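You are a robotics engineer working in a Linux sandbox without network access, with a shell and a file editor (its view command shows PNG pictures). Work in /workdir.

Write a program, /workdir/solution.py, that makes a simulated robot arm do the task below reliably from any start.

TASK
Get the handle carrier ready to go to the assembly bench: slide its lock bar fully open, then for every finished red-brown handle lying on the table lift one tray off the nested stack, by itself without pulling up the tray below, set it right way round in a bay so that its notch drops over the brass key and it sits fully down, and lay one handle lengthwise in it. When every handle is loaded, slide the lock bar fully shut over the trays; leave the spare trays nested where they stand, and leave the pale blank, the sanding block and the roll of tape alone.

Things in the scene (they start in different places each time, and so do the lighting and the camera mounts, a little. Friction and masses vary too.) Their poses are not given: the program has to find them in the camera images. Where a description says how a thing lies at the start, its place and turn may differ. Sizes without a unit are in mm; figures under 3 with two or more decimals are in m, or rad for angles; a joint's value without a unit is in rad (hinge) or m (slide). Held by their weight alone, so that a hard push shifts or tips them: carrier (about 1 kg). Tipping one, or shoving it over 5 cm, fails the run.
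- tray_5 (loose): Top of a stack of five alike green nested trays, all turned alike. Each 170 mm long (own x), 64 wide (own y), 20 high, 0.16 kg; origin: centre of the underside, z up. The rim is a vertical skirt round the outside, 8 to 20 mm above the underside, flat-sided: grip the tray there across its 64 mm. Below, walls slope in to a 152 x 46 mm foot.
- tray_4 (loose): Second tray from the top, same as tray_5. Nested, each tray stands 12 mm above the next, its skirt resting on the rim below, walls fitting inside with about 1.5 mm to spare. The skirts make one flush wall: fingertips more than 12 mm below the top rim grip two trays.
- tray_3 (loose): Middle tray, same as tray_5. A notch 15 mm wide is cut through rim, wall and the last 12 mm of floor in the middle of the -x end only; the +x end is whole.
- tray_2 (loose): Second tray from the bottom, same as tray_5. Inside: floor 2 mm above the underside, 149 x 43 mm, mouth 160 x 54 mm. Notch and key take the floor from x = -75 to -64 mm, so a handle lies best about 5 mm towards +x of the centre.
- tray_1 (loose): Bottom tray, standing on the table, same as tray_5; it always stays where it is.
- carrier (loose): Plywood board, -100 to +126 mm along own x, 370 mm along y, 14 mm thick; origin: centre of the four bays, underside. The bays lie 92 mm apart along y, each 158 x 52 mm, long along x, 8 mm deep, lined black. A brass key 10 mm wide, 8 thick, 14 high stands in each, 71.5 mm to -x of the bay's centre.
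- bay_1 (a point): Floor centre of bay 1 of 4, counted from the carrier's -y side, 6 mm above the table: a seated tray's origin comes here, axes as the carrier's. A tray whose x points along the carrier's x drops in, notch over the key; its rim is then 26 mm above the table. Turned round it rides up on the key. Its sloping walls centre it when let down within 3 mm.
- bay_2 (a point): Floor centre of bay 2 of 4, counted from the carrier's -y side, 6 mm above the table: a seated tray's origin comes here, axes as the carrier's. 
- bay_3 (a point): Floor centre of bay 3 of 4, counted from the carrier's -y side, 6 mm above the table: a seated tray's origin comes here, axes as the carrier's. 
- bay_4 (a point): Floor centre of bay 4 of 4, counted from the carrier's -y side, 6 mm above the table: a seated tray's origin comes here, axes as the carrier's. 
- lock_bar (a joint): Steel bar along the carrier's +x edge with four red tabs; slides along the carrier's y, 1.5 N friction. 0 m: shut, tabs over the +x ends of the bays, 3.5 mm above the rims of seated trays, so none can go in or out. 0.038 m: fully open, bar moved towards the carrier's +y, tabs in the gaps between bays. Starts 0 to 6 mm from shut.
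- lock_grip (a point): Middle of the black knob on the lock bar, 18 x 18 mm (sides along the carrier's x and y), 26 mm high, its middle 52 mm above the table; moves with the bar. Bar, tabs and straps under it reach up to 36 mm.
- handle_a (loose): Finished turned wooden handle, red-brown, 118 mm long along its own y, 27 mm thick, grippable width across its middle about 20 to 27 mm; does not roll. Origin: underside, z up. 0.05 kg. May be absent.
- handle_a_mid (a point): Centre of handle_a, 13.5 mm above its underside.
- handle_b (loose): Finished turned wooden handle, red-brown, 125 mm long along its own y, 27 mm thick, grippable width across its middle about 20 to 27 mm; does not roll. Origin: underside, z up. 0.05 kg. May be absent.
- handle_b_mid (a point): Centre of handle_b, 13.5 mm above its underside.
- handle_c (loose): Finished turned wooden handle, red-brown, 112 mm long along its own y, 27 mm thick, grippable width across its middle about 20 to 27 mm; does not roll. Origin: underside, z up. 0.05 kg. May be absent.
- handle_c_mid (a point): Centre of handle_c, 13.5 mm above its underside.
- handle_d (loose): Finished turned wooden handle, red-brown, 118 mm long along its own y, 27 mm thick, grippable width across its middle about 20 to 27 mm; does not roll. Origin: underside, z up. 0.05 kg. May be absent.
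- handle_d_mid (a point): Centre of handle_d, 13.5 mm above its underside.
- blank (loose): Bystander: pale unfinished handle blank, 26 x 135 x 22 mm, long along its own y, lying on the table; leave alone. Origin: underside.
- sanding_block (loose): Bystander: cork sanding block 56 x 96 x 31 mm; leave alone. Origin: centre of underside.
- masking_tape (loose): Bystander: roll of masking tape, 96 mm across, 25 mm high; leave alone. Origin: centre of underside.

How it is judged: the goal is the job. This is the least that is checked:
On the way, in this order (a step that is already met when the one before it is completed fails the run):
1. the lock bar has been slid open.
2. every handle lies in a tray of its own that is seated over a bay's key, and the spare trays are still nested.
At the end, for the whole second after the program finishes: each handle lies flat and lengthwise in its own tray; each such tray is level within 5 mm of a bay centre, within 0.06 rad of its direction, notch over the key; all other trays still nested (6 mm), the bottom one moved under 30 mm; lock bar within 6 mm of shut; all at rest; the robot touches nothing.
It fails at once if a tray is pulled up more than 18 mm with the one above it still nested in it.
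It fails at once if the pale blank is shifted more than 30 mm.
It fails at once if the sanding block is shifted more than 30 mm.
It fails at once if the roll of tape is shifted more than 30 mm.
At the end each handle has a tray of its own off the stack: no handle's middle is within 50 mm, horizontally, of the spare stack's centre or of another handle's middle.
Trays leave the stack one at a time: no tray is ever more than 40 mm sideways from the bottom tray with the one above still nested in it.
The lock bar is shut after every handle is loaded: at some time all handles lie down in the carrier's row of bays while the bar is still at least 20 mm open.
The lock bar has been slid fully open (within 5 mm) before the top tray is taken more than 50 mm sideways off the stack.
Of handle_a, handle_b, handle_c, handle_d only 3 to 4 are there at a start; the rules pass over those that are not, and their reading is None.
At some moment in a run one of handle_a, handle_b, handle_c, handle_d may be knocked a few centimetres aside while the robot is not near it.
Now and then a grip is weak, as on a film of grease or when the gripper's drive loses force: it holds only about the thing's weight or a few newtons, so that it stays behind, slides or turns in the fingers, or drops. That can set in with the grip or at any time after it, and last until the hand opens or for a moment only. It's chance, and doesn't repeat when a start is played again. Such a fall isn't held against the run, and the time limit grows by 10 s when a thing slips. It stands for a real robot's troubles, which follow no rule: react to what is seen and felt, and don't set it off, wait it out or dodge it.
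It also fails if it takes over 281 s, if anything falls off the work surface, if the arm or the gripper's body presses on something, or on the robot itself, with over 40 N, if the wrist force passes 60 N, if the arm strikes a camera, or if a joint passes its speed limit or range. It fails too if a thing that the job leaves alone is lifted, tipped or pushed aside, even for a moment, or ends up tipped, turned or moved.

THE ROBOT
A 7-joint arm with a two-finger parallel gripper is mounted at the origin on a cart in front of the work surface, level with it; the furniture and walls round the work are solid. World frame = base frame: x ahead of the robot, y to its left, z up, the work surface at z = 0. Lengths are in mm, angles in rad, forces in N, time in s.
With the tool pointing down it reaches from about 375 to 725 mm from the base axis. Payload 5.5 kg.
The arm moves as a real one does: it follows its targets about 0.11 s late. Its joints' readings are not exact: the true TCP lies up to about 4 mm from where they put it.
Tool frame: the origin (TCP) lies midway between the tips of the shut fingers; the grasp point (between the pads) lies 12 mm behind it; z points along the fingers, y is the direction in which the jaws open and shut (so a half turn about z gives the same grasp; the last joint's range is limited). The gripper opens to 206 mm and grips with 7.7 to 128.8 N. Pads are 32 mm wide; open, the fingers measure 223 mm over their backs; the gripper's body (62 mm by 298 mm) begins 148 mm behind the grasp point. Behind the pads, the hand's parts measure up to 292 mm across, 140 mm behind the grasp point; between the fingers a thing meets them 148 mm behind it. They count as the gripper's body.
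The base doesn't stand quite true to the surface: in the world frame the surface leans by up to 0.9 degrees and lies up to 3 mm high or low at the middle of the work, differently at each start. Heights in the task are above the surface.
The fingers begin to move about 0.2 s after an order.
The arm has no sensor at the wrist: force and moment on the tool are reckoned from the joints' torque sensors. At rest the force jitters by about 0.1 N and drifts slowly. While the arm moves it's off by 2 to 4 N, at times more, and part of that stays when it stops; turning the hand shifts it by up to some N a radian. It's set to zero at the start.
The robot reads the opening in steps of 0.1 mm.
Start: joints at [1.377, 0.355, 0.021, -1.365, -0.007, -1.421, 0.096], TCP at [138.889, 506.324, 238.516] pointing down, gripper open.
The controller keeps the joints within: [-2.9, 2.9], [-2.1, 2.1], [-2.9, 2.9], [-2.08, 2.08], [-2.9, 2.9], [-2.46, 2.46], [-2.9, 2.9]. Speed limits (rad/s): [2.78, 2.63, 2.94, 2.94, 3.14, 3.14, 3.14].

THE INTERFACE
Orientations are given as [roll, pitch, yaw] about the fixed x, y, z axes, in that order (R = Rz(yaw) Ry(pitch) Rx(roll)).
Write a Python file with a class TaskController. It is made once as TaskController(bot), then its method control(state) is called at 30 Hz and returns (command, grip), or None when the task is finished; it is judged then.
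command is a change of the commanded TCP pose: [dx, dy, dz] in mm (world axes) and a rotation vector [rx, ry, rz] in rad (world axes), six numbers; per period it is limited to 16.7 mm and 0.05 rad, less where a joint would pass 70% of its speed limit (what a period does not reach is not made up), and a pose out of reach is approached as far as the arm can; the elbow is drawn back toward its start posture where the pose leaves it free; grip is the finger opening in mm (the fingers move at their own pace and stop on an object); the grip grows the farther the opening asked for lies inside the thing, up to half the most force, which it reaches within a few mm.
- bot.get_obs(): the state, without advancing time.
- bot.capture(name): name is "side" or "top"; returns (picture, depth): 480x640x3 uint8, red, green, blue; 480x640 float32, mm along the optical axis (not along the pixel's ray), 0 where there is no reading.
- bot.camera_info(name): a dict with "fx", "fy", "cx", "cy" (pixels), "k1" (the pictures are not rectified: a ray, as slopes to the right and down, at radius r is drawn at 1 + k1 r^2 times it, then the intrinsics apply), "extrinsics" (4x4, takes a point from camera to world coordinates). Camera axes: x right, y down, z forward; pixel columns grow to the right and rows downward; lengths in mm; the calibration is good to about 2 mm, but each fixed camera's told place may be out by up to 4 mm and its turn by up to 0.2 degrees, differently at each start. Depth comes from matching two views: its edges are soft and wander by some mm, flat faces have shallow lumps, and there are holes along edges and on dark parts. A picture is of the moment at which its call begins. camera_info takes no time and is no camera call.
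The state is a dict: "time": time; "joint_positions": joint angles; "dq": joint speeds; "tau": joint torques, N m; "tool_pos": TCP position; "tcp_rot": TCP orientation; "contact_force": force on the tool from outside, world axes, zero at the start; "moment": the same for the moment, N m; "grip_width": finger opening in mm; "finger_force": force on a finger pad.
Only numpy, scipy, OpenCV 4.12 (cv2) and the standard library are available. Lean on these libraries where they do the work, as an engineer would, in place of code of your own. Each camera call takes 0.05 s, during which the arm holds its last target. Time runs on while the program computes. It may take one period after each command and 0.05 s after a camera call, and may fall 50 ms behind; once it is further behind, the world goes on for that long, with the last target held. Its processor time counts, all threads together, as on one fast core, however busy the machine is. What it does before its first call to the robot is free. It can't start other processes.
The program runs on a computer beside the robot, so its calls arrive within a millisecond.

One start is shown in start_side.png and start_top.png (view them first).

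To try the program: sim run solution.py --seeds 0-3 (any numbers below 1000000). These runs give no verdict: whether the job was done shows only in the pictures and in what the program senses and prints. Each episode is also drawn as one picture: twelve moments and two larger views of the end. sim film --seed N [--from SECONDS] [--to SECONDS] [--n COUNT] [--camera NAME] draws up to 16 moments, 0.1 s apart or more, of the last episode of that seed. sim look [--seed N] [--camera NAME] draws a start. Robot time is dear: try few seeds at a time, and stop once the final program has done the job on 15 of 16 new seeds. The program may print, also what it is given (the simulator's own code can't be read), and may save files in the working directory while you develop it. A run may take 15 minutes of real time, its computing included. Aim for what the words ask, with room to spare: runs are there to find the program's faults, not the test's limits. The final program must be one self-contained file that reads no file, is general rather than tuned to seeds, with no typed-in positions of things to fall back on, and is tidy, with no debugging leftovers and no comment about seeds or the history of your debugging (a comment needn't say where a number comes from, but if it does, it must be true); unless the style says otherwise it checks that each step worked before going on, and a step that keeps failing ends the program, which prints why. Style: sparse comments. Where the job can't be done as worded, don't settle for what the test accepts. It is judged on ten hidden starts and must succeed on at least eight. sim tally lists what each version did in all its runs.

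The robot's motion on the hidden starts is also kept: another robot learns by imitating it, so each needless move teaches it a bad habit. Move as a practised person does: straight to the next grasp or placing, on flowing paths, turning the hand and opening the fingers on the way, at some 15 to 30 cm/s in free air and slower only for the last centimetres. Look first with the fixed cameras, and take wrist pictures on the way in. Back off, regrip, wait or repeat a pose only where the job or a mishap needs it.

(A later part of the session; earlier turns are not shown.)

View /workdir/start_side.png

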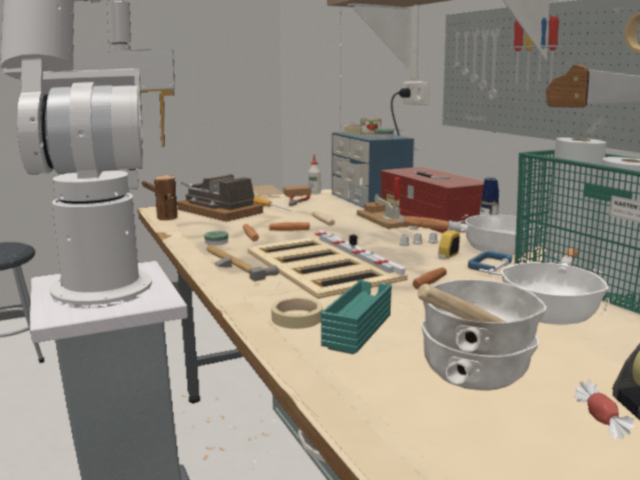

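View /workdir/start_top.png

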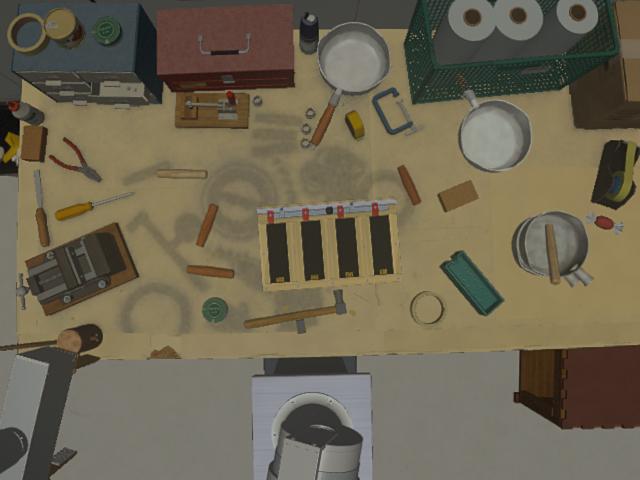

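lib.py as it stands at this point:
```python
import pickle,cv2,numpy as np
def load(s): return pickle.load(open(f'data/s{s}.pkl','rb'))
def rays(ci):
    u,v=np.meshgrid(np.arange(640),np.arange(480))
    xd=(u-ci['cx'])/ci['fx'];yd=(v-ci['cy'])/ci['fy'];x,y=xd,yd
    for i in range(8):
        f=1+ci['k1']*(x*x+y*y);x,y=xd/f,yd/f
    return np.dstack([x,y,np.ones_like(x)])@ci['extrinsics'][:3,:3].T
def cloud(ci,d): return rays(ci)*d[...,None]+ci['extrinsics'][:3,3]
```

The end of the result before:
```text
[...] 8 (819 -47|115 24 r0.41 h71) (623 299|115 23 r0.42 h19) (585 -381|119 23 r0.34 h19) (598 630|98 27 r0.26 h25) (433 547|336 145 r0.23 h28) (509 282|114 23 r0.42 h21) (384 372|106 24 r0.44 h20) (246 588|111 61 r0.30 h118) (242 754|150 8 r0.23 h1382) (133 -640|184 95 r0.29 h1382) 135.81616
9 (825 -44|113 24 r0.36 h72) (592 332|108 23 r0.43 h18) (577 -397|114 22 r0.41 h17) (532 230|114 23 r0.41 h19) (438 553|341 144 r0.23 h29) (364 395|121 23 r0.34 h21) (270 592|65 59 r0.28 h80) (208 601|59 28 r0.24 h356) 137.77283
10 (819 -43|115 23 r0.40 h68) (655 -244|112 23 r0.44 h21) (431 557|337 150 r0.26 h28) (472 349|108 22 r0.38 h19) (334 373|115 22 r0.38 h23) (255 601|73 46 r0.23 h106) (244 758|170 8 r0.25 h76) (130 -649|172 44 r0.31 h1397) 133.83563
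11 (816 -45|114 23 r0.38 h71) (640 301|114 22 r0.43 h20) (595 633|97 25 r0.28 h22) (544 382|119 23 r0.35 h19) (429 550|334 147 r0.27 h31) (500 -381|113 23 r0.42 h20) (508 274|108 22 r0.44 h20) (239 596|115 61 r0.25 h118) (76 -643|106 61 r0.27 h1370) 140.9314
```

```bash
cd /workdir; cat > solution.py <<'E'
"""Loads the handle carrier: bar open, a tray and a handle into each bay needed, bar shut.

Work is done in the table frame: the top camera's world frame, levelled so that the surface is
z = 0. A pose is (x, y, z, yaw, lean about x, lean about y), in mm and rad.
"""
from collections import Counter, deque
from dataclasses import dataclass

import cv2
import numpy as np
from scipy import ndimage
from scipy.optimize import least_squares, linear_sum_assignment
from scipy.spatial.transform import Rotation

cv2.setNumThreads(1)

DT = 1 / 30
UP = np.array([0.0, 0.0, 1.0])
REACH = 790.0
JOINT_SPEEDS = np.array([2.78, 2.63, 2.94, 2.94, 3.14, 3.14, 3.14])
WRIST_ZERO, WRIST_RANGE = 0.11, 2.85
FINGER_THICKNESS = 8.5
FAST, TURN_RATE, TRAVEL_Z = 280.0, 1.3, 95.0

TRAYS, TRAY_WIDTH, TRAY_HEIGHT, TRAY_PITCH, TRAY_BITE = 5, 64.0, 20.0, 12.0, 7.5
BAY_Y, BAY_FLOOR = (np.arange(4) - 1.5) * 92.0, 6.0
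BAR_TRAVEL, TAB_Y_SHUT, KNOB_WIDTH, KNOB_Z = 38.0, 8.0, 18.0, 52.0
HANDLE_TIP_Z, HANDLE_X = 8.5, 5.0

# Redness is log(red / green), relative to the table's.
TRAY_REDNESS, HANDLE_REDNESS, TAB_REDNESS = -0.3, 0.21, 0.75


class Failure(Exception):
    pass


def wrap(a, period=2 * np.pi):
    return (a + period / 2) % period - period / 2


def make_pose(xy, z, yaw, lean=(0.0, 0.0)):
    return np.array([xy[0], xy[1], z, yaw, *lean], float)


def axes(pose):
    c, s = np.cos(pose[3]), np.sin(pose[3])
    lean = cv2.Rodrigues(np.array([pose[4], pose[5], 0.0]))[0]
    return lean @ np.array([[c, -s, 0], [s, c, 0], [0, 0, 1]])


def place(pose, pts):
    return np.asarray(pts, float) @ axes(pose).T + pose[:3]


def local(pose, pts):
    return (np.asarray(pts, float) - pose[:3]) @ axes(pose)


def shifted(pose, x=0.0, y=0.0, z=0.0):
    return np.r_[place(pose, [x, y, z]), pose[3:]]


def upright(pose, z):
    return make_pose(pose, z, pose[3])


def grid(xs, ys, zs):
    return np.stack(np.meshgrid(xs, ys, zs, indexing="ij"), -1).reshape(-1, 3).astype(float)


def skirts(count=1):
    return grid([-84.5, 84.5], [-31.5, 31.5], [8, TRAY_HEIGHT + TRAY_PITCH * (count - 1)])


def sample(img, uv):
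    return ndimage.map_coordinates(img, [uv[..., 1], uv[..., 0]], float, order=1, mode="nearest")


def grow(mask, size):
    return cv2.dilate(mask.astype(np.uint8), np.ones((size, size), np.uint8)) > 0


def blobs(mask, least):
    _, labels, stats, _ = cv2.connectedComponentsWithStats(mask.astype(np.uint8), connectivity=4)
    for i in np.flatnonzero(stats[1:, 4] >= least) + 1:
        x, y, w, h, _ = stats[i]
        rows, cols = np.nonzero(labels[y:y + h, x:x + w] == i)
        yield rows + y, cols + x


def oblong(pts):
    """Centre, direction, length and width of the rectangle that has the points' moments."""
    var, vectors = np.linalg.eigh(np.cov(pts[:, :2].T))
    width, length = np.sqrt(12 * np.maximum(var, 0))
    return pts.mean(0), np.arctan2(vectors[1, 1], vectors[0, 1]), length, width


class Camera:
    def __init__(self, info):
        self.f = np.array([info["fx"], info["fy"]])
        self.c = np.array([info["cx"], info["cy"]])
        self.k1 = float(info["k1"])
        x, y = np.meshgrid(*(((np.arange(n) - c) / f).astype(np.float32)
                             for n, c, f in zip((640, 480), self.c, self.f)))
        scale, drawn = np.ones_like(x), x * x + y * y
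        for _ in range(6):
            scale = 1 + self.k1 * drawn / (scale * scale)
        self.slopes = cv2.merge([x / scale, y / scale, np.ones_like(x)])
        pose = np.array(info["extrinsics"], float)
        self.rot, self.pos = pose[:3, :3], pose[:3, 3]
        self.reframe(np.eye(3), np.zeros(3))

    def reframe(self, tilt, origin):
        self.rot, self.pos = tilt.T @ self.rot, tilt.T @ (self.pos - origin)
        self.rays = cv2.transform(self.slopes, self.rot)
        x, y, _ = cv2.split(self.cloud(float(20 - self.pos[2]) / np.minimum(self.rays[..., 2], -1e-3)))
        self.work_area = (x > 220) & (x * x + y * y < (REACH + 70) ** 2)

    def cloud(self, depth):
        return self.rays * depth[..., None] + self.pos.astype(np.float32)

    def project(self, pts):
        p = (np.asarray(pts, float) - self.pos) @ self.rot
        s = p[..., :2] / p[..., 2:]
        return s * (1 + self.k1 * (s ** 2).sum(-1, keepdims=True)) * self.f + self.c

    def at_height(self, pixels, z):
        rays = self.rays[pixels].astype(float)
        return self.pos + rays * ((z - self.pos[2]) / rays[:, 2])[:, None]

    def table_plane(self, depth):
        """The table frame's axes and origin."""
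        smooth = cv2.medianBlur(depth, 5)
        p = self.cloud(smooth)[::3, ::3][(self.work_area & (smooth > 0))[::3, ::3]].astype(float)
        p = p[(p[:, 0] > 260) & (abs(p[:, 2]) < 25)]
        a, keep = np.c_[p[:, :2], np.ones(len(p))], np.ones(len(p), bool)
        for tolerance in (10, 7, 5, 4, 4, 4, 4):
            w = np.linalg.lstsq(a[keep], p[keep, 2], rcond=None)[0]
            keep = abs(p[:, 2] - a @ w) < tolerance
        return Rotation.from_rotvec([w[1], -w[0], 0]).as_matrix(), w[2] * UP


class View:
    """One picture, and what can be measured in it."""

    def __init__(self, cam, picture, depth):
        self.cam, self.valid = cam, depth > 0
        self.cloud = cam.cloud(depth)
        self.height = self.cloud[..., 2]
        red, green, _ = cv2.split(picture.astype(np.float32) + 1)
        ratio = cv2.log(red / green)
        table = (cam.work_area & (abs(self.height) < 10))[::4, ::4]
        self.redness = ratio - np.median(ratio[::4, ::4][table])
        self.light = red / np.median(red[::4, ::4][table])
        self.dark = cam.work_area & (self.light < 0.52) & (abs(self.redness) < 0.38)
        self.green = cam.work_area & (self.redness < TRAY_REDNESS)
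        self.hidden = grow(self.valid & (self.height > 155), 7)

    def pixels(self, pts):
        u, v = np.rint(self.cam.project(pts)).astype(int).T
        return np.clip(v, 0, 479), np.clip(u, 0, 639)

    def sees(self, pose, pts):
        return ~self.hidden[self.pixels(place(pose, pts))]

    def sees_tray(self, pose, count=1):
        return self.sees(pose, grid(np.linspace(-88, 88, 9), [-35, 0, 35], [8 + 12 * count])).mean()

    def excess(self, pose, pts, percentile=50):
        """How far the surface seen lies above the given points of a body."""
        pts = place(pose, pts)
        px = self.pixels(pts)
        over = (self.height[px] - pts[:, 2])[self.valid[px] & ~self.hidden[px]]
        return np.percentile(over, percentile) if len(over) else 0.0

    def snap(self, uv, normals, reach):
        """Moves each point along its normal to where the picture brightens most."""
        t = np.arange(-reach - 1.5, reach + 1.6, 0.25)
        profile = sample(self.light, uv[:, None] + normals[:, None] * t[:, None])
        slope = ndimage.gaussian_filter1d(profile, 2.2, axis=1, order=1, mode="nearest")
        k = slope[:, 6:-6].argmax(1) + 6
        a, b, c = (slope[np.arange(len(k)), k + i] for i in (-1, 0, 1))
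        ok = (b >= a) & (b >= c) & (b > 0.018)
        uv = uv + normals * (t[k] + ok * 0.125 * (c - a) / np.maximum(2 * b - a - c, 1e-6))[:, None]
        return uv, ok & (sample(self.hidden, uv) == 0)

    def tray_edges(self, pose, corners, reach):
        """Silhouette of a green box: own points, where they are seen, and normals."""
        drawn = self.cam.project(place(pose, corners))
        hull = cv2.convexHull(drawn.astype(np.float32), returnPoints=False).ravel()
        pts, normals = [], []
        for i, j in zip(hull, np.roll(hull, -1)):
            d = drawn[j] - drawn[i]
            length = max(np.linalg.norm(d), 1)
            s = np.arange(1.5, length - 1.4)[:, None] / length
            pts.append(corners[i] + s * (corners[j] - corners[i]))
            normals.append(np.tile([d[1], -d[0]], (len(s), 1)) / length)
        pts, normals = np.vstack(pts), np.vstack(normals)
        uv, ok = self.snap(self.cam.project(place(pose, pts)), normals, reach)
        ok &= sample(self.redness, uv - 1.5 * normals) < -0.2
        ok &= sample(self.redness, uv + 1.5 * normals) > TRAY_REDNESS
        return pts[ok], uv[ok], normals[ok]

    def bay_edges(self, carrier, bay, reach):
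        """Outline of an empty bay's black lining, in the same form."""
        sides = grid(np.arange(-69, 70, 3), [-26, 26], [14])
        ends = grid([-79, 79], [-21, -19, -17, -15, 15, 17, 19, 21], [14])
        out = np.sign(np.vstack([sides * [0, 1, 0], ends * [1, 0, 0]]))
        pts = np.vstack([sides, ends]) + [0, BAY_Y[bay], 0]
        wall_in_view = ((local(carrier, self.cam.pos) - pts) * out).sum(1) < 0
        pts[wall_in_view, 2] = BAY_FLOOR
        uv = self.cam.project(place(carrier, pts))
        normals = self.cam.project(place(carrier, pts + out)) - uv
        normals /= np.linalg.norm(normals, axis=1, keepdims=True)
        uv, ok = self.snap(uv, normals, reach)
        ok &= sample(self.light, uv - 1.5 * normals) < 0.52
        return pts[ok], uv[ok], normals[ok]

    def fit(self, pose, edges, reaches=(4, 1.5)):
        """Refines x, y and yaw against edges(pose, reach). Also returns the points that agree."""
        def misfit(p):
            drawn = self.cam.project(place(make_pose(p, pose[2], p[2], pose[4:]), pts))
            return np.r_[((drawn - uv) * normals).sum(1), (p - guess) / spread]

        p = guess = pose[[0, 1, 3]]
        spread = np.array([10, 10, 0.1])
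        for reach in reaches:
            pts, uv, normals = edges(make_pose(p, pose[2], p[2], pose[4:]), reach)
            p = least_squares(misfit, p, loss="soft_l1", f_scale=0.3, x_scale=spread, max_nfev=7).x
        return make_pose(p, pose[2], p[2], pose[4:]), pts[abs(misfit(p)[:-3]) < 0.7]

    def fit_tray(self, pose, count=1, reaches=(4, 1.5)):
        return self.fit(pose, lambda p, reach: self.tray_edges(p, skirts(count), reach), reaches)

    def fit_carrier(self, carrier, empty, seated):
        def edges(pose, reach):
            parts = [self.bay_edges(pose, bay, reach) for bay in empty]
            parts += [self.tray_edges(pose, skirts() + [0, BAY_Y[bay], BAY_FLOOR], reach) for bay in seated]
            return [np.vstack(part) for part in zip(*parts)]

        pose, pts = self.fit(carrier, edges)
        return pose if len(pts) > 90 and (abs(pts[:, 0]) > 78).sum() > 10 else carrier

    def find_carrier(self):
        shapes = [oblong(self.cam.at_height(px, 10)) for px in blobs(self.dark, 700)]
        bays = [c for c, _, length, width in shapes if 135 < length < 180 and 42 < width < 62]
        if len(bays) != 4:
            return None
        centre, row, _, _ = oblong(np.array(bays))
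        pose = max((make_pose(centre, 0, wrap(row + s * np.pi / 2)) for s in (-1, 1)),
                   key=lambda p: len(self.tabs(p)))
        return self.fit_carrier(pose, range(4), [])

    def tabs(self, carrier):
        p = local(carrier, self.cam.at_height((self.redness > TAB_REDNESS) & self.cam.work_area, 33))
        return p[(abs(p[:, 0] - 95) < 20) & (abs(p[:, 1] - 27) < 175)]

    def bar_opening(self, carrier):
        y = self.tabs(carrier)[:, 1]
        openings = []
        for shut in BAY_Y + TAB_Y_SHUT:
            own = y[abs(y - shut - BAR_TRAVEL / 2) < 36]
            if len(own) > 20 and self.sees(carrier, grid([85, 105], own.mean() + [-7, 7], [33])).all():
                openings.append(own.mean() - shut)
        return np.mean(openings) if openings else None

    def find_knob(self, carrier):
        p = local(carrier, self.cam.at_height(self.dark, KNOB_Z + 6))
        p = p[(abs(p[:, 0] - 103) < 19) & (abs(p[:, 1]) < 185)]
        centre = np.median(p, 0)
        for _ in range(2):
            centre = p[np.linalg.norm(p - centre, axis=1) < 16].mean(0)
        return np.r_[centre[:2], KNOB_Z]

    def notch_behind(self, pose, count=1):
        """Turns the pose so that the notch, a gap in colour and in height, is at its -x end."""
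        top = shifted(pose, z=TRAY_PITCH * (count - 1))
        gaps = []
        for end in (-1, 1):
            pts = grid(end * np.arange(68, 84, 2), np.arange(-5, 6, 2), [17])
            bare = 1 - self.green[self.pixels(place(top, pts))].mean()
            gaps.append(20 * bare - self.excess(top, pts))
        return pose if gaps[0] > gaps[1] else make_pose(pose, pose[2], wrap(pose[3] + np.pi), pose[4:])

    def find_stack(self):
        for px in blobs(self.green, 900):
            centre, yaw, length, width = oblong(self.cam.at_height(px, 40))
            if 150 < length < 215 and 55 < width < 105:
                return self.notch_behind(self.fit_tray(make_pose(centre, 0, yaw), TRAYS, (4, 2, 1.5))[0], TRAYS)
        return None

    def body_mask(self, pose, corners):
        mask = np.zeros(self.valid.shape, np.uint8)
        drawn = np.rint(self.cam.project(place(pose, corners))).astype(np.int32)
        return grow(cv2.fillConvexPoly(mask, cv2.convexHull(drawn), 1), 3)

    def find_stray_tray(self, known):
        """A tray in any pose, possibly on top of the known ones, given as (pose, count)."""
        mask = self.green & ~self.hidden
        level = cv2.medianBlur(np.where(self.valid, self.height, 0).astype(np.float32), 5)
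        for pose, count in known:
            rim = 8 + TRAY_PITCH * count
            hollow = self.body_mask(pose, grid([-68, 68], [-15, 15], [rim - 9]))
            mask &= ~self.body_mask(pose, skirts(count)) | (level > pose[2] + rim + np.where(hollow, -11, 0))
        mask = cv2.morphologyEx(cv2.medianBlur(mask.astype(np.uint8), 5), cv2.MORPH_CLOSE, np.ones((7, 7)))
        px = max(blobs(mask, 400), key=lambda b: len(b[0]), default=None)
        if px is None:
            return None
        z = max(np.median(level[px]) - 8, 0)
        centre, yaw, _, _ = oblong(self.cam.at_height(px, z + 14))
        fits = [self.fit_tray(shifted(make_pose(centre, z, yaw), x), 1, (6, 3, 1.5)) for x in (0, -20, 20)]
        pose = max(fits, key=lambda f: len(f[1]))[0]
        for _ in range(2):
            pose, pts = self.fit_tray(self.level_tray(pose), 1, (3, 1.5))
        return self.notch_behind(pose) if len(pts) > 35 and self.sees_tray(pose) > 0.95 else None

    def level_tray(self, pose):
        """Height and lean of a tray, from its floor and its long rims."""
        back, front = (self.excess(pose, grid(s * np.arange(15, 56, 2.5), np.arange(-12, 13, 3), [2]))
                       for s in (-1, 1))
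        right, left = (self.excess(pose, grid(np.arange(-55, 56, 2.5), s * np.arange(9, 18, 2), [2]))
                       for s in (-1, 1))
        pose = shifted(pose, z=(back + front) / 2)
        pose[4:] += (axes(pose) @ [(left - right) / 26, (back - front) / 70, 0])[:2]
        roll, pitch, _ = np.r_[pose[4:], 0] @ axes(upright(pose, 0))
        # A tray can lean no more than its height above the table allows.
        pose[2] = max(pose[2], 0)
        roll = np.clip(roll, -pose[2] / 23, pose[2] / 23) * (abs(roll) > 0.13)
        pitch = np.clip(pitch, -pose[2] / 76, pose[2] / 76) * (abs(pitch) > 0.05)
        pose[4:] = (axes(upright(pose, 0)) @ np.clip([roll, pitch, 0], -0.6, 0.6))[:2]
        return pose

    def find_handles(self, clutter):
        free = self.cam.work_area & ~clutter & ~grow(self.redness > TAB_REDNESS + 0.1, 3)
        found = []
        for level in HANDLE_REDNESS + np.array([0, 0.06]):
            for px in blobs(free & (self.redness > level), 170):
                whole = self.measure_handle(px)
                for handle in [whole] if whole or not clutter.any() else map(self.measure_handle, self.split(px)):
                    if handle and all(np.linalg.norm(handle.pose[:2] - h.pose[:2]) > 15 for h in found):
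                        found.append(handle)
        return found

    def split(self, px):
        """Parts two handles that touch, by taking off the fullest strip."""
        for _ in range(2):
            if len(px[0]) < 170:
                return
            turns = np.linspace(0, np.pi, 60, endpoint=False)
            across = self.cam.at_height(px, 15)[:, :2] @ [np.cos(turns), np.sin(turns)]
            across = ((across - across.min(0)) / 2).astype(int)
            counts = np.array([np.bincount(a, minlength=across.max() + 1) for a in across.T], float)
            counts = ndimage.convolve1d(counts, [-1] * 2 + [1] * 13 + [-1] * 2, mode="constant")
            turn, middle = np.unravel_index(counts.argmax(), counts.shape)
            strip = abs(across[:, turn] - middle) <= 6
            yield px[0][strip], px[1][strip]
            px = px[0][~strip], px[1][~strip]

    def measure_handle(self, px):
        if self.hidden[px].mean() > 0.02 or self.valid[px].mean() < 0.3 or np.median(self.redness[px]) < 0.26:
            return None
        z = max(np.median(self.height[px][self.valid[px]]) - 21, 0)
        pts = self.cam.at_height(px, z + 15)
        centre, yaw, length, width = oblong(pts)
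        if not (92 < length < 138 and 15 < width < 31 and np.hypot(*centre[:2]) < REACH):
            return None
        pose = make_pose(centre, z, yaw)
        low, high = np.percentile(local(pose, pts)[:, 0], [1, 99])
        pose = shifted(pose, (low + high) / 2)
        back, front = (self.excess(pose, grid(s * np.arange(20, 46, 2), [-3, 0, 3], [23.5])) for s in (-1, 1))
        pose[2] += (back + front) / 2
        if pose[2] < 5:
            pose[2] = 0
        elif abs(back - front) > 6:
            pose[4:] = axes(pose)[:2, 1] * np.arctan((back - front) / 65)
        return Handle(pose, high - low + 3, *self.room_for_fingers(pose))

    def room_for_fingers(self, pose):
        """Where along a handle to take it, and how wide to open."""
        def cost(choice):
            x, opening = choice
            ys = np.arange(max(opening / 2 - 2, 20), opening / 2 + FINGER_THICKNESS + 4, 2.5)
            over = max(self.excess(pose, grid(x + np.arange(-18, 19, 3), s * ys, [HANDLE_TIP_Z]), 93)
                       for s in (-1, 1))
            return max(over, 0) + 0.15 * abs(x) + 0.1 * (56 - opening)

        if cost((0, 56)) < 1:
            return 0, 56
        return min(((x, opening) for x in (0, -12, 12, -24, 24) for opening in (56, 46, 38)), key=cost)


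@dataclass(eq=False)
class Handle:
    pose: np.ndarray
    length: float
    grip_x: float
    opening: float
    known: bool = True
    in_view: bool = True
    bay: int = None


class Scene:
    """What is known of the things, kept up to date from whatever the arm leaves in view."""

    def __init__(self, view):
        self.carrier, self.stack = view.find_carrier(), view.find_stack()
        self.handles = [h for h in view.find_handles(np.zeros_like(view.valid)) if h.pose[2] < 15]
        if self.carrier is None or self.stack is None:
            raise Failure("cannot find the carrier and the stack of trays")
        if not 3 <= len(self.handles) <= 4:
            raise Failure(f"expected 3 or 4 handles, but see {len(self.handles)}")
        self.bar = view.bar_opening(self.carrier)
        if self.bar is None:
            raise Failure("cannot find the lock bar's tabs")
        self.knob_shut = view.find_knob(self.carrier) - [0, self.bar, 0]
        self.clutter = view.redness > HANDLE_REDNESS - 0.03
        for h in self.handles:
            self.clutter &= ~view.body_mask(h.pose, grid([-68, 68], [-18, 18], [14]))
        self.clutter &= ~view.body_mask(self.carrier, grid([-100, 126], [-185, 185], [0, 36]))
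        self.stacked = TRAYS
        self.filled, self.checked = set(), set()
        self.stray = None

    def bay(self, i):
        return shifted(self.carrier, 0, BAY_Y[i], BAY_FLOOR)

    def knob(self):
        return shifted(self.carrier, *(self.knob_shut + [0, self.bar, 0]))

    def top_tray(self):
        return shifted(self.stack, z=TRAY_PITCH * (self.stacked - 1))

    def empty_bays(self):
        return [i for i in range(4) if i not in self.filled]

    def empty_trays(self):
        return sorted(self.filled - {h.bay for h in self.handles})

    def tray_astray(self):
        return self.stacked + len(self.filled) < TRAYS

    def all_known(self):
        return (self.checked == self.filled and all(h.known for h in self.handles)
                and (self.stray is not None or not self.tray_astray()))

    def update(self, view):
        self.update_carrier(view)
        self.update_bays(view)
        if self.tray_astray():
            self.update_stray(view)
        elif view.sees_tray(self.stack, self.stacked) == 1:
            pose, pts = view.fit_tray(self.stack, self.stacked, (6, 1.5))
            if len(pts) > 80:
                self.stack = pose
        self.update_handles(view)

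    def update_carrier(self, view):
        empty = self.empty_bays()
        if empty or self.checked:
            self.carrier = view.fit_carrier(self.carrier, empty, self.checked if len(empty) < 2 else [])
        opening = view.bar_opening(self.carrier)
        if opening is not None:
            self.bar = opening

    def is_seated(self, view, i):
        bay = self.bay(i)
        pose, pts = view.fit_tray(bay)
        pose = view.notch_behind(pose)
        if len(pts) < 70 or np.linalg.norm(pose[:2] - bay[:2]) > 4 or abs(wrap(pose[3] - bay[3])) > 0.045:
            return False
        floor = place(bay, grid(np.arange(-55, 56, 3), np.arange(-12, 13, 3), [2]))
        if view.green[view.pixels(floor)].mean() > 0.9:
            return view.level_tray(pose)[2] < BAY_FLOOR + 4.5
        rims = grid(np.arange(-70, 71, 3), [-28, 28], [TRAY_HEIGHT])
        return view.green[view.pixels(place(bay, rims))].mean() > 0.5 and view.excess(bay, rims) < 3

    def update_bays(self, view):
        for i in self.filled - self.checked:
            if view.sees_tray(self.bay(i)) > 0.95:
                if self.is_seated(view, i):
                    self.checked.add(i)
                else:
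                    print(f"the tray in bay {i + 1} is not seated")
                    self.filled.remove(i)

    def update_stray(self, view):
        known = [(self.stack, self.stacked)] + [(self.bay(i), 1) for i in self.filled]
        pose = view.find_stray_tray(known)
        if pose is None:
            return
        self.stray = pose
        for i in self.empty_bays():
            if np.linalg.norm(pose[:2] - self.bay(i)[:2]) < 8 and self.is_seated(view, i):
                self.filled.add(i)
                self.checked.add(i)
                self.stray = None
        nested = shifted(self.top_tray(), z=TRAY_PITCH)
        if (np.linalg.norm(pose[:2] - nested[:2]) < 10 and abs(pose[2] - nested[2]) < 4
                and abs(wrap(pose[3] - nested[3], np.pi)) < 0.1):
            self.stacked += 1
            self.stack = view.fit_tray(self.stack, self.stacked)[0]
            self.stray = None

    def update_handles(self, view):
        found = view.find_handles(self.clutter)
        distance = np.array([[np.linalg.norm(h.pose[:2] - f.pose[:2]) for f in found] for h in self.handles])
        matches = dict(zip(*linear_sum_assignment(np.sqrt(distance))))
        for i, h in enumerate(self.handles):
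            if i in matches:
                vars(h).update(vars(found[matches[i]]))
                h.bay = self.bay_holding(h)
                continue
            spine = grid(np.arange(-48, 49, 6), [0], [15])
            red = view.redness[view.pixels(place(h.pose, spine))] > HANDLE_REDNESS
            h.in_view = False
            if (view.sees(h.pose, spine) & ~red).sum() > 2:
                h.known = False

    def bay_holding(self, handle):
        for i in self.filled:
            ends = local(self.bay(i), place(handle.pose, grid([-handle.length / 2, handle.length / 2], [0], [0])))
            if (ends[:, 0].min() > -70 and ends[:, 0].max() < 79 and abs(ends[:, 1]).max() < 16
                    and ends[:, 2].mean() < 8.5 and ends[:, 2].max() < 14):
                return i
        return None


class Stroke:
    """A straight move with soft ends. Strokes that overlap add up to a flowing path."""

    def __init__(self, delta, speed, turn_rate, ramp):
        length, turn = np.linalg.norm(delta[:3]), np.linalg.norm(delta[3:])
        self.delta, self.t = delta, 0.0
        self.ramp = ramp or float(np.clip(min(speed / 300, np.sqrt(length / 300)) + turn / 2, 0.2, 0.65))
        self.cruise = max(length / speed, turn / turn_rate, self.ramp)

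    def left(self):
        return self.cruise + self.ramp - self.t

    def share(self):
        t = np.maximum([self.t, self.t - self.cruise], 0)
        u = np.minimum(t, self.ramp)
        run = t - u / 2 - self.ramp / (2 * np.pi) * np.sin(np.pi * u / self.ramp)
        return (run[0] - run[1]) / self.cruise

    def advance(self, dt):
        before = self.share()
        self.t += dt
        return self.delta * (self.share() - before)


class Arm:
    """Moves the fingertips in the table frame. Methods that take time are generators."""

    def __init__(self, state, tilt, origin):
        self.state, self.tilt, self.origin = state, tilt, origin
        self.grip = state["grip_width"]
        self.strokes, self.pace, self.saturated = [], 1.0, False
        self.lifts = deque([state["contact_force"][2]], 14)
        self.offset_xy, self.touches = np.zeros(2), {}
        self.sent = np.array(state["tool_pos"], float), Rotation.from_euler("xyz", state["tcp_rot"])
        rot = tilt.T @ self.sent[1].as_matrix()
        self.target = np.r_[self.reading(), np.arctan2(rot[1, 0], rot[0, 0]), rot[1, 2], -rot[0, 2]]
        self.goal = self.target.copy()

    def sense(self, state):
        self.state = state
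        self.lifts.append(state["contact_force"][2])
        self.saturated |= bool((abs(state["dq"]) > 0.62 * JOINT_SPEEDS).any()
                               or abs(state["joint_positions"][6]) > WRIST_RANGE + 0.03)

    def command(self):
        for stroke in self.strokes:
            self.target = self.target + stroke.advance(DT * self.pace)
        self.strokes = [s for s in self.strokes if s.left() > 0]
        pos = self.tilt @ self.target[:3] + self.origin
        rot = Rotation.from_matrix(self.tilt @ axes(self.target) * [1, -1, -1])
        step, turn = pos - self.sent[0], (rot * self.sent[1].inv()).as_rotvec()
        share = 1 / max(1, np.linalg.norm(step) / 16, np.linalg.norm(turn) / 0.049)
        self.sent = self.sent[0] + share * step, Rotation.from_rotvec(share * turn) * self.sent[1]
        return share * np.r_[step, turn], float(self.grip)

    def reading(self):
        return self.tilt.T @ (self.state["tool_pos"] - self.origin)

    def offset(self, pose):
        """What the joints read there, less what the camera sees."""
        if not self.touches:
            return np.r_[self.offset_xy, 0]
        y, dz = np.array(list(self.touches.values())).T
        slope = ((y - y.mean()) * dz).sum() / (((y - y.mean()) ** 2).sum() + 200 ** 2)
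        return np.r_[self.offset_xy, dz.mean() + slope * (pose[1] - y.mean())]

    def pose(self):
        p = self.reading()
        return np.r_[p - self.offset(p), self.target[3:]]

    def heading_for(self):
        return np.r_[self.goal[:3] - self.offset(self.goal), self.goal[3:]]

    def note_height(self, name, z):
        _, y, read = self.reading()
        self.touches[name] = y, read - z

    def wrist_angle(self, pose):
        return np.arctan2(pose[1], pose[0]) + WRIST_ZERO - pose[3]

    def pressing(self, force):
        return self.lifts[-1] - np.median(list(self.lifts)[:7]) > force

    def touching(self):
        return self.state["finger_force"] > 0.2 or self.pressing(7)

    def dropped(self):
        return self.state["grip_width"] < self.grip + 2

    def glide(self, pose, speed, blend=0.0, until=None, turn_rate=TURN_RATE, ramp=None):
        """Returns `blend` seconds before arriving, or with True as soon as `until` holds."""
        goal = np.r_[pose[:3] + self.offset(pose), pose[3:]]
        self.strokes.append(Stroke(goal - self.goal, speed, turn_rate, ramp))
        self.goal = goal
        while any(s.left() > blend for s in self.strokes):
            yield
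            if until and until():
                return True
        return False

    def travel(self, pose, until=None, blend=0.4):
        # Past the last joint's range the elbow has to swing, which takes more time.
        if max(abs(self.wrist_angle(p)) for p in (pose, self.goal)) > WRIST_RANGE:
            return (yield from self.glide(pose, FAST, blend, until, 1.1, 1.6))
        return (yield from self.glide(pose, FAST, blend, until))

    def feel(self, pose, speed, until, blend=0.0):
        """A slow move that stops dead on contact."""
        touched = yield from self.glide(pose, speed, blend, until)
        if touched:
            self.strokes = []
            self.target[2] = self.reading()[2] + 0.06 * speed
            self.goal = self.target.copy()
        return touched

    def brake(self):
        for self.pace in np.linspace(0.9, 0.1, 9):
            yield
        self.strokes, self.pace, self.goal = [], 1.0, self.target.copy()

    def wait(self, seconds, until=None):
        for _ in range(round(seconds / DT)):
            if until and until():
                return True
            yield
        return False

    def resync(self):
        """Makes up for commands that the controller cut short at a joint's limit."""
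        if self.saturated:
            yield from self.wait(3, lambda: not self.strokes)
            yield from self.wait(0.8)
            self.sent = np.array(self.state["tool_pos"], float), Rotation.from_euler("xyz", self.state["tcp_rot"])
            self.saturated = False

    def close_on(self, width):
        """Waits for the fingers to shut; True if they hold something at least that wide."""
        yield from self.wait(1, lambda: self.state["finger_force"] > 30 or self.dropped())
        return self.state["grip_width"] > width

    def release(self, opening):
        self.grip = opening
        yield from self.wait(0.8, lambda: self.state["grip_width"] > opening - 2.5)


class TaskController:
    def __init__(self, bot):
        self.bot, self.arm, self.scene = bot, None, None
        self.top, self.side = Camera(bot.camera_info("top")), Camera(bot.camera_info("side"))
        self.backdrop = self.home = None
        self.tray_trim = np.zeros(6)
        self.mishaps = Counter()
        self.steps = self.run()

    def control(self, state):
        if self.arm:
            self.arm.sense(state)
        try:
            next(self.steps)
        except StopIteration:
            return None
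        except Failure as reason:
            print(f"giving up: {reason}")
            return None
        return self.arm.command()

    def run(self):
        self.first_look()
        scene = self.scene
        while True:
            loose = [h for h in scene.handles if h.bay is None]
            if not loose and not scene.tray_astray():
                if (yield from self.shut_bar()):
                    print(f"done: {len(scene.handles)} handles loaded, lock bar shut")
                    return
            elif scene.bar < BAR_TRAVEL - 3.5:
                yield from self.open_bar()
            elif scene.tray_astray() and scene.stray is None:
                yield from self.survey("a tray is out of sight")
            elif scene.tray_astray() or not scene.empty_trays():
                yield from self.move_tray()
            elif any(h.known for h in loose):
                yield from self.move_handle([h for h in loose if h.known])
            else:
                yield from self.survey("a handle is out of sight")

    def mishap(self, what):
        print(what)
        key = what, sum(h.bay is not None and h.known for h in self.scene.handles)
        self.mishaps[key] += 1
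        if self.mishaps[key] > 4:
            raise Failure(f"again and again, {what}")

    def first_look(self):
        picture, depth = self.bot.capture("top")
        self.backdrop = self.bot.capture("side")[0]
        tilt, origin = self.top.table_plane(depth)
        self.top.reframe(tilt, origin)
        self.side.reframe(tilt, origin)
        self.arm = Arm(self.bot.get_obs(), tilt, origin)
        self.home = upright(self.arm.pose(), self.arm.pose()[2])
        try:
            self.scene = Scene(View(self.top, picture, depth))
        except Failure:
            self.scene = Scene(self.view("top"))

    def view(self, name):
        self.arm.state = self.bot.get_obs()
        return View(getattr(self, name), *self.bot.capture(name))

    def look(self):
        self.scene.update(self.view("top"))

    def survey(self, why):
        """After a mishap, swings out of the top camera's way until everything is found again."""
        arm, scene = self.arm, self.scene
        self.mishap(why)
        scene.checked.clear()
        scene.stray = None
        yield from self.rise()
        last = np.arctan2(self.home[1], self.home[0])
        bearing = np.arctan2(arm.goal[1], arm.goal[0])
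        while True:
            bearing = min(max(bearing + 0.6, 0.6), last)
            spot = np.hypot(*self.home[:2]) * np.array([np.cos(bearing), np.sin(bearing)])
            yaw = np.clip(arm.goal[3], bearing - 1.5, bearing + 1.5)
            yield from arm.travel(make_pose(spot, np.interp(bearing, [0.6, last], [140, self.home[2]]), yaw), blend=0)
            self.look()
            if scene.all_known() or bearing == last:
                return

    def rise(self, until=None):
        pose = self.arm.heading_for()
        return (yield from self.arm.glide(upright(pose, max(pose[2], TRAVEL_Z)), 200, 0.4, until))

    # The lock bar is pushed with the inside of a pad: a clamped knob would drag the carrier.

    def straddle_knob(self, direction, gap):
        """Comes over the knob so that the pushing pad will be `gap` short of it."""
        self.arm.grip = KNOB_WIDTH + 24
        pose = shifted(self.scene.knob(), y=direction * (12 - gap), z=-4)
        yield from self.arm.travel(upright(pose, TRAVEL_Z))
        return pose

    def push_knob(self, pose, direction, gap, travel):
        """Returns where the hand met the knob, or None."""
        arm = self.arm
        met, forces = [], []

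        def at_stop():
            force = arm.state["finger_force"]
            if force > 0.15:
                met.append(arm.pose())
                forces.append(force)
            pushed = np.linalg.norm(met[-1][:2] - met[0][:2]) if met else 0
            return pushed > travel - 4 and force > np.median(forces) + 0.8

        yield from arm.glide(shifted(pose, y=direction * (gap + travel * 0.6)), 40, 0.2, at_stop)
        if met:
            gap = direction * local(pose, met[0][:3])[1] - 0.7
        yield from arm.glide(shifted(pose, y=direction * (gap + travel + 1)), 35, 0, at_stop)
        yield from arm.wait(0.4, at_stop)
        arm.strokes, arm.goal = [], arm.target.copy()
        stop = local(pose, arm.pose()[:3])[1]
        yield from arm.glide(shifted(pose, y=stop - direction * 3), 40, 0.2)
        return shifted(pose, y=direction * gap) if met else None

    def open_bar(self):
        arm, scene = self.arm, self.scene
        pose = yield from self.straddle_knob(1, 12)
        yield from arm.glide(pose, 90, 0.1)
        met = yield from self.push_knob(pose, 1, 12, BAR_TRAVEL - scene.bar)
        if met is None:
            yield from self.survey("the fingers missed the knob")
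            return
        if self.backdrop is not None:
            self.calibrate(met)
        scene.bar = BAR_TRAVEL
        yield from self.rise()

    def calibrate(self, met):
        """Finds the offset between arm and top camera: along the bar from where the pad met the
        knob, and across the side camera's view from where it shows knob and fingers."""
        knob = self.scene.knob()
        across = np.cross(knob[:3] - self.side.pos, UP)
        across /= np.linalg.norm(across)

        def strip(img, centre, offsets, heights):
            return sample(img, self.side.project(centre + offsets[:, None] * across + heights[:, None, None] * UP))

        knob_at = 0.0
        brightness = self.backdrop.max(2)
        around = np.median(strip(brightness, knob[:3], np.arange(-30, 31), np.arange(-24, 25)))
        for half in (26, 16):
            s = knob_at + np.arange(-half, half + 1)
            dark = np.clip(2.2 - 4 * strip(brightness, knob[:3], s, np.arange(-16, 20)) / around, 0, 1).sum(0)
            knob_at = np.average(s, weights=dark + 1e-9)
        self.arm.state = self.bot.get_obs()
        change = cv2.absdiff(self.bot.capture("side")[0], self.backdrop).max(2)
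        s = knob_at + np.arange(-58, 59)
        cover = np.clip((strip(change, self.arm.reading(), s, np.arange(40, 130, 2)) - 10) / 12, 0, 1)
        fingers_at = np.average(s, weights=np.percentile(cover, 60, axis=0) + 1e-9)
        self.arm.offset_xy = np.linalg.solve([axes(knob)[:2, 1], across[:2]],
                                             [local(knob, met[:3])[1] - 12, knob_at - fingers_at])
        self.backdrop = None

    def shut_bar(self):
        arm, scene = self.arm, self.scene

        def loaded():
            return scene.all_known() and not scene.tray_astray() and all(h.bay is not None for h in scene.handles)

        pose = yield from self.straddle_knob(-1, 7)
        yield from arm.glide(pose, 90, 0.1)
        self.look()
        if not loaded():
            yield from self.survey("the load is not yet right for shutting")
            return False
        yield from self.push_knob(pose, -1, 7, scene.bar)
        yield from self.rise()
        yield from arm.travel(upright(shifted(pose, y=70), TRAVEL_Z + 30), blend=0)
        self.look()
        if scene.bar > 3.5:
            scene.checked.clear()
            yield from self.survey("the lock bar did not shut")
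        return scene.bar <= 3.5 and loaded()

    def move_tray(self):
        arm, scene = self.arm, self.scene
        from_stack = scene.stray is None
        if not (yield from self.pick_tray(from_stack)):
            return
        # The farthest bay first, so that no tray is carried over a loaded one.
        bay = max(scene.empty_bays(), key=lambda i: np.linalg.norm(scene.bay(i)[:2] - scene.stack[:2]))
        seat = shifted(scene.bay(bay), z=TRAY_HEIGHT - TRAY_BITE)
        trim = self.tray_trim * from_stack
        if ((yield from self.rise(arm.dropped))
                or (yield from arm.travel(upright(seat + trim, TRAVEL_Z - 5), arm.dropped))
                or (yield from arm.glide(shifted(seat + trim, z=26), 110, 0.1, arm.dropped))):
            yield from arm.brake()
            yield from arm.release(TRAY_WIDTH + 12)
            yield from self.survey("the tray slipped out")
            return
        yield from arm.resync()
        trim = self.measure_held_tray(trim)
        if from_stack:
            self.tray_trim = trim
        early = yield from arm.feel(shifted(seat + trim, z=12), 40, lambda: arm.pressing(7), 0.2)
        early = early or (yield from arm.feel(shifted(seat + trim, z=2), 22, lambda: arm.pressing(7), 0.2))
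        landed = early or (yield from arm.feel(shifted(seat + trim, z=-6), 10, lambda: arm.pressing(5)))
        down = landed and abs(arm.pose()[2] - seat[2]) < 4 and not arm.dropped()
        if down and from_stack:
            arm.note_height(bay, seat[2])
        scene.filled.add(bay)
        arm.grip = TRAY_WIDTH + 10
        yield
        self.look()
        yield from arm.release(arm.grip)
        yield from self.rise() if down else self.survey("the tray did not go fully down")

    def measure_held_tray(self, trim):
        """The hand's pose less the tray's, if the top camera sees enough of the tray."""
        view = self.view("top")
        hand = shifted(self.arm.pose(), z=TRAY_BITE - TRAY_HEIGHT)
        tray, pts = view.fit_tray(hand - trim)
        enough = min((pts[:, 0] > 40).sum(), (pts[:, 0] < -40).sum(), (abs(pts[:, 0]) > 84).sum(),
                     (abs(pts[:, 1]) > 31).sum()) >= 10
        return hand - tray if enough else trim

    def pick_tray(self, from_stack):
        arm, scene = self.arm, self.scene
        rim = shifted(scene.top_tray() if from_stack else scene.stray, z=TRAY_HEIGHT)
        rim[3] += arm.wrist_angle(rim) - wrap(arm.wrist_angle(rim))
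        wide = TRAY_WIDTH + (20 if from_stack else 13)
        probe = not from_stack or "stack" not in arm.touches
        arm.grip = 44 if probe else wide
        yield from arm.travel(shifted(rim, z=max(TRAVEL_Z - rim[2], 30)))
        yield from arm.glide(shifted(rim, z=11 if probe else 7), 110, 0.25)
        yield from arm.resync()
        while True:
            if probe:
                # The cameras do not tell the rim's height well enough to take just one skirt.
                if not (yield from arm.feel(shifted(rim, z=-14), 14, arm.touching)):
                    yield from self.survey("the tray's rim is not where it was seen")
                    return False
                if from_stack and "stack" not in arm.touches:
                    arm.note_height("stack", rim[2])
                rim = shifted(rim, z=local(rim, arm.pose()[:3])[2])
                arm.grip = wide
                yield from arm.glide(shifted(rim, z=2.5), 40)
            elif from_stack:
                rim[2] += arm.touches["stack"][1] - arm.offset(rim)[2]
            blocked = yield from arm.feel(shifted(rim, z=-TRAY_BITE), 28, arm.touching)
            if blocked and local(rim, arm.pose()[:3])[2] > -4:
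                yield from self.survey("the fingers do not get round the tray")
                return False
            arm.grip = TRAY_WIDTH - 6
            yield
            if from_stack:
                self.look()
            if scene.bar < BAR_TRAVEL - 3.5 or (from_stack and scene.tray_astray()):
                self.mishap("the carrier is not ready for a tray")
                yield from arm.release(wide)
                yield from arm.wait(0.4)
                yield from self.rise()
                return False
            held = yield from arm.close_on(TRAY_WIDTH - 3)
            if held and not (yield from arm.glide(shifted(rim, z=12 - TRAY_BITE), 45, 0.15, arm.dropped)):
                scene.stacked -= from_stack
                scene.stray = None
                return True
            yield from arm.brake()
            yield from arm.release(wide)
            if not from_stack:
                yield from self.survey("the tray stayed behind")
                return False
            self.mishap("the tray stayed behind")
            probe = False
            rim[2] = scene.top_tray()[2] + TRAY_HEIGHT

    def move_handle(self, loose):
        arm, scene = self.arm, self.scene
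        bay = scene.empty_trays()[0]
        handle = min(loose, key=lambda h: (h.pose[2] == 0, not h.in_view,
                                           np.linalg.norm(h.pose[:2] - arm.goal[:2])))
        grip_x = yield from self.pick_handle(handle, bay)
        if grip_x is None:
            return
        handle.known = False
        rest = shifted(scene.bay(bay), HANDLE_X + grip_x, 0, 2 + HANDLE_TIP_Z + 1.5)
        if ((yield from self.rise(arm.dropped))
                or (yield from arm.travel(upright(rest, TRAVEL_Z - 10), arm.dropped))
                or (yield from arm.glide(shifted(rest, z=26), 110, 0.1, arm.dropped))):
            yield from arm.brake()
            yield from self.survey("the handle slipped out")
            return
        rest = shifted(rest, -self.handle_slide(handle, grip_x))
        if not (yield from arm.feel(shifted(rest, z=19), 50, lambda: arm.pressing(5), 0.2)):
            yield from arm.feel(rest, 28, lambda: arm.pressing(5))
        handle.pose, handle.bay = shifted(scene.bay(bay), HANDLE_X, 0, 2), bay
        arm.grip = max(arm.state["grip_width"], 24) + 4.5
        yield
        self.look()
        yield from arm.release(arm.grip)
        yield from self.rise()

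    def handle_slide(self, handle, grip_x):
        """How far the held handle sits from where it should, if the side camera shows it plainly."""
        view = self.view("side")
        p = local(self.arm.pose(), view.cloud[view.valid & (view.redness > HANDLE_REDNESS + 0.04)
                                              & (view.redness < TAB_REDNESS)])
        x = p[(abs(p[:, 0]) < 120) & (abs(p[:, 1]) < 30) & (abs(p[:, 2] - 7) < 18), 0]
        if len(x) < 100:
            return 0.0
        low, high = np.percentile(x, [1.5, 98.5])
        slide = (low + high) / 2 + grip_x
        return slide if abs(high - low - handle.length) < 15 and abs(slide) > 14 else 0.0

    def pick_handle(self, handle, bay):
        """Returns how far along the hand's x the grip lies from the handle's middle, or None."""
        arm, scene = self.arm, self.scene
        grasp = shifted(handle.pose, handle.grip_x, 0, HANDLE_TIP_Z)
        grasp[3] = scene.carrier[3] + wrap(grasp[3] - scene.carrier[3], np.pi)
        grip_x = -local(grasp, handle.pose[:3])[0]
        arm.grip = handle.opening
        yield from arm.travel(shifted(grasp, z=max(TRAVEL_Z - 10 - grasp[2], 40)))
        yield from arm.glide(shifted(grasp, z=25), 130, 0.25)
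        blocked = yield from arm.feel(grasp, 28, arm.touching)
        if blocked and local(grasp, arm.pose()[:3])[2] > 6:
            handle.known = False
            yield from self.survey("the fingers do not get round the handle")
            return None
        arm.grip = 12
        yield
        self.look()
        if (yield from arm.close_on(17)) and bay in scene.filled:
            return grip_x
        yield from arm.release(handle.opening)
        handle.known = False
        yield from self.survey("the handle was missed" if bay in scene.filled else "the tray is not ready")
        return None
E
sed -i 's/own.mean() + \[-7, 7\]/own.mean() + np.array([-7, 7])/' solution.py
cat > dbg_tail.py <<'E'

import pickle,builtins
np.set_printoptions(precision=2,suppress=True,linewidth=200)
_C=TaskController
_T=[0]
def print(*a): builtins.print('%.1f'%_T[0],*a)
class Bot:
    def __init__(s,b): s.b=b;s.pics=[]
    def __getattr__(s,n): return getattr(s.b,n)
    def capture(s,n):
        r=s.b.capture(n);s.pics.append((_T[0],n,r));return r
class TaskController(_C):
    def __init__(s,bot):
        super().__init__(Bot(bot));s.log=[];s.g=None;s.scenes=[]
    def control(s,st):
        _T[0]=st['time'];r=super().control(st)
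        if r is None:
            sc=s.scene
            print('off',s.arm.offset_xy,{k:np.round(v,1).tolist() for k,v in s.arm.touches.items()},'bar %.1f'%sc.bar,'car moved',(sc.carrier-s.c0)[[0,1,3]],'stack moved',(sc.stack-s.s0)[[0,1,3]])
            for h in sc.handles:
                if h.bay is not None:print(' h',h.bay,local(sc.bay(h.bay),h.pose[:3]),'%.2f %d'%(wrap(h.pose[3]-sc.carrier[3],np.pi),h.length))
            fn='data/r_%d_%d.pkl'%tuple(s.s0[:2]);print(fn)
            pickle.dump((np.array(s.log),s.bot.pics,s.bot.camera_info('top'),s.scenes),open(fn,'wb'));return r
        a=s.arm
        if not s.log: s.c0=s.scene.carrier;s.s0=s.scene.stack;print('n',len(s.scene.handles),'stack',s.s0[:4],'wrist %.2f'%wrap(a.wrist_angle(s.s0)),'bar %.1f'%s.scene.bar)
        s.log.append(np.r_[st['time'],a.target[:4],a.reading()-a.target[:3],st['contact_force'],a.grip,st['grip_width'],st['finger_force']])
        if VERB and a.grip!=s.g: print('   grip %d'%a.grip,a.pose()[:4],'err',a.reading()-a.target[:3],'bar %.1f'%s.scene.bar)
        s.g=a.grip
        return s.hook(r)
    def hook(s,r): return r
    def look(s):
        s.scenes.append((len(s.bot.pics),{k:(v.copy() if isinstance(v,set) else [dict(vars(h)) for h in v] if k=='handles' else v) for k,v in vars(s.scene).items()}));super().look()
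    def measure_held_tray(s,t):
        r=super().measure_held_tray(t)
        if VERB:print('  trim',r[:4]*[1,1,1,100],r is not t)
        return r
    def handle_slide(s,*a):
        r=super().handle_slide(*a)
        if r:print('  slide',r)
        return r
E
cat > mk.sh <<'E'
(cat solution.py; echo "VERB=${1:-0}"; cat dbg_tail.py $2) > dbg.py
E
python3 - <<'E'
from lib import load
from solution import *
import time
np.set_printoptions(precision=2,suppress=True,linewidth=190)
for s in range(12):
  D=load(s);cam=Camera(D['top_info']);cam.reframe(*cam.table_plane(D['top'][0][1]));sc=Scene(View(cam,*D['top'][0]))
  t=time.time();sc.update(View(cam,*D['top'][1]))
  print(s,sc.carrier[:4],sc.stack[:4],round(sc.bar,1),sc.knob_shut,[(int(h.length),int(h.pose[2]),h.grip_x,h.opening) for h in sc.handles],round(time.time()-t,3))
E
```

```text
0 [ 532.04 -110.34    0.     -0.15] [ 374.67 -384.63    0.      2.09] 3.1 [95.26 -7.44 52.  ] [(117, 0, 0, 56), (111, 0, 0, 56), (123, 0, 0, 56)] 0.024
1 [472.87   6.45   0.     0.13] [ 401.69 -348.88    0.     -0.43] 5.1 [96.18 -7.87 52.  ] [(123, 0, 0, 56), (116, 0, 0, 56), (118, 0, 0, 56), (111, 0, 0, 56)] 0.025
2 [519.11 -25.65   0.    -0.12] [ 349.35 -370.99    0.      0.24] 3.4 [95.08 -8.09 52.  ] [(109, 0, 0, 46), (122, 0, 0, 56), (117, 0, 0, 56)] 0.031
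3 [486.04 -23.65   0.     0.02] [ 365.21 -282.66    0.     -0.96] 3.2 [96.38 -7.19 52.  ] [(116, 0, 0, 56), (111, 0, 0, 56), (116, 0, 0, 56)] 0.022
4 [563.17  48.85   0.    -0.13] [ 552.53 -404.93    0.     -1.54] 1.9 [94.5 -7.8 52. ] [(116, 0, 0, 56), (124, 0, 0, 56), (118, 0, 0, 56)] 0.023
5 [541.99  73.09   0.    -0.07] [ 393.96 -262.69    0.     -2.47] 2.9 [94.38 -7.61 52.  ] [(115, 0, 0, 56), (124, 0, 0, 56), (116, 0, 0, 46)] 0.028
6 [491.79  50.17   0.    -0.04] [ 434.19 -452.81    0.     -2.8 ] 4.6 [96.27 -7.83 52.  ] [(123, 0, 0, 56), (115, 0, 0, 56), (116, 0, 0, 56), (109, 0, 0, 56)] 0.025
7 [495.26 -45.49   0.    -0.08] [ 364.86 -377.37    0.     -1.81] 4.5 [96.36 -7.54 52.  ] [(124, 0, 0, 56), (110, 0, 0, 56), (118, 0, 0, 56), (117, 0, 0, 56)] 0.024
8 [500.31 -14.66   0.     0.09] [ 388.31 -406.7     0.     -0.73] 0.5 [95.46 -7.92 52.  ] [(117, 0, 0, 56), (122, 0, 0, 56), (117, 0, 0, 56), (110, 0, 0, 56)] 0.024
9 [603.28   3.31   0.     0.08] [ 439.85 -297.44    0.      1.8 ] 4.1 [94.81 -7.86 52.  ] [(111, 0, 0, 56), (118, 0, 0, 56), (117, 0, 0, 56), (124, 0, 0, 56)] 0.026
10 [568.66  57.6    0.    -0.11] [ 434.56 -344.38    0.     -0.9 ] 2.5 [94.92 -8.03 52.  ] [(115, 0, 0, 56), (111, 0, 0, 56), (118, 0, 0, 56)] 0.025
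11 [487.27 -59.17   0.    -0.14] [ 338.   -322.92    0.      2.08] 1.9 [95.59 -7.59 52.  ] [(116, 0, 0, 56), (122, 0, 0, 56), (116, 0, 0, 56), (110, 0, 0, 56)] 0.026
```

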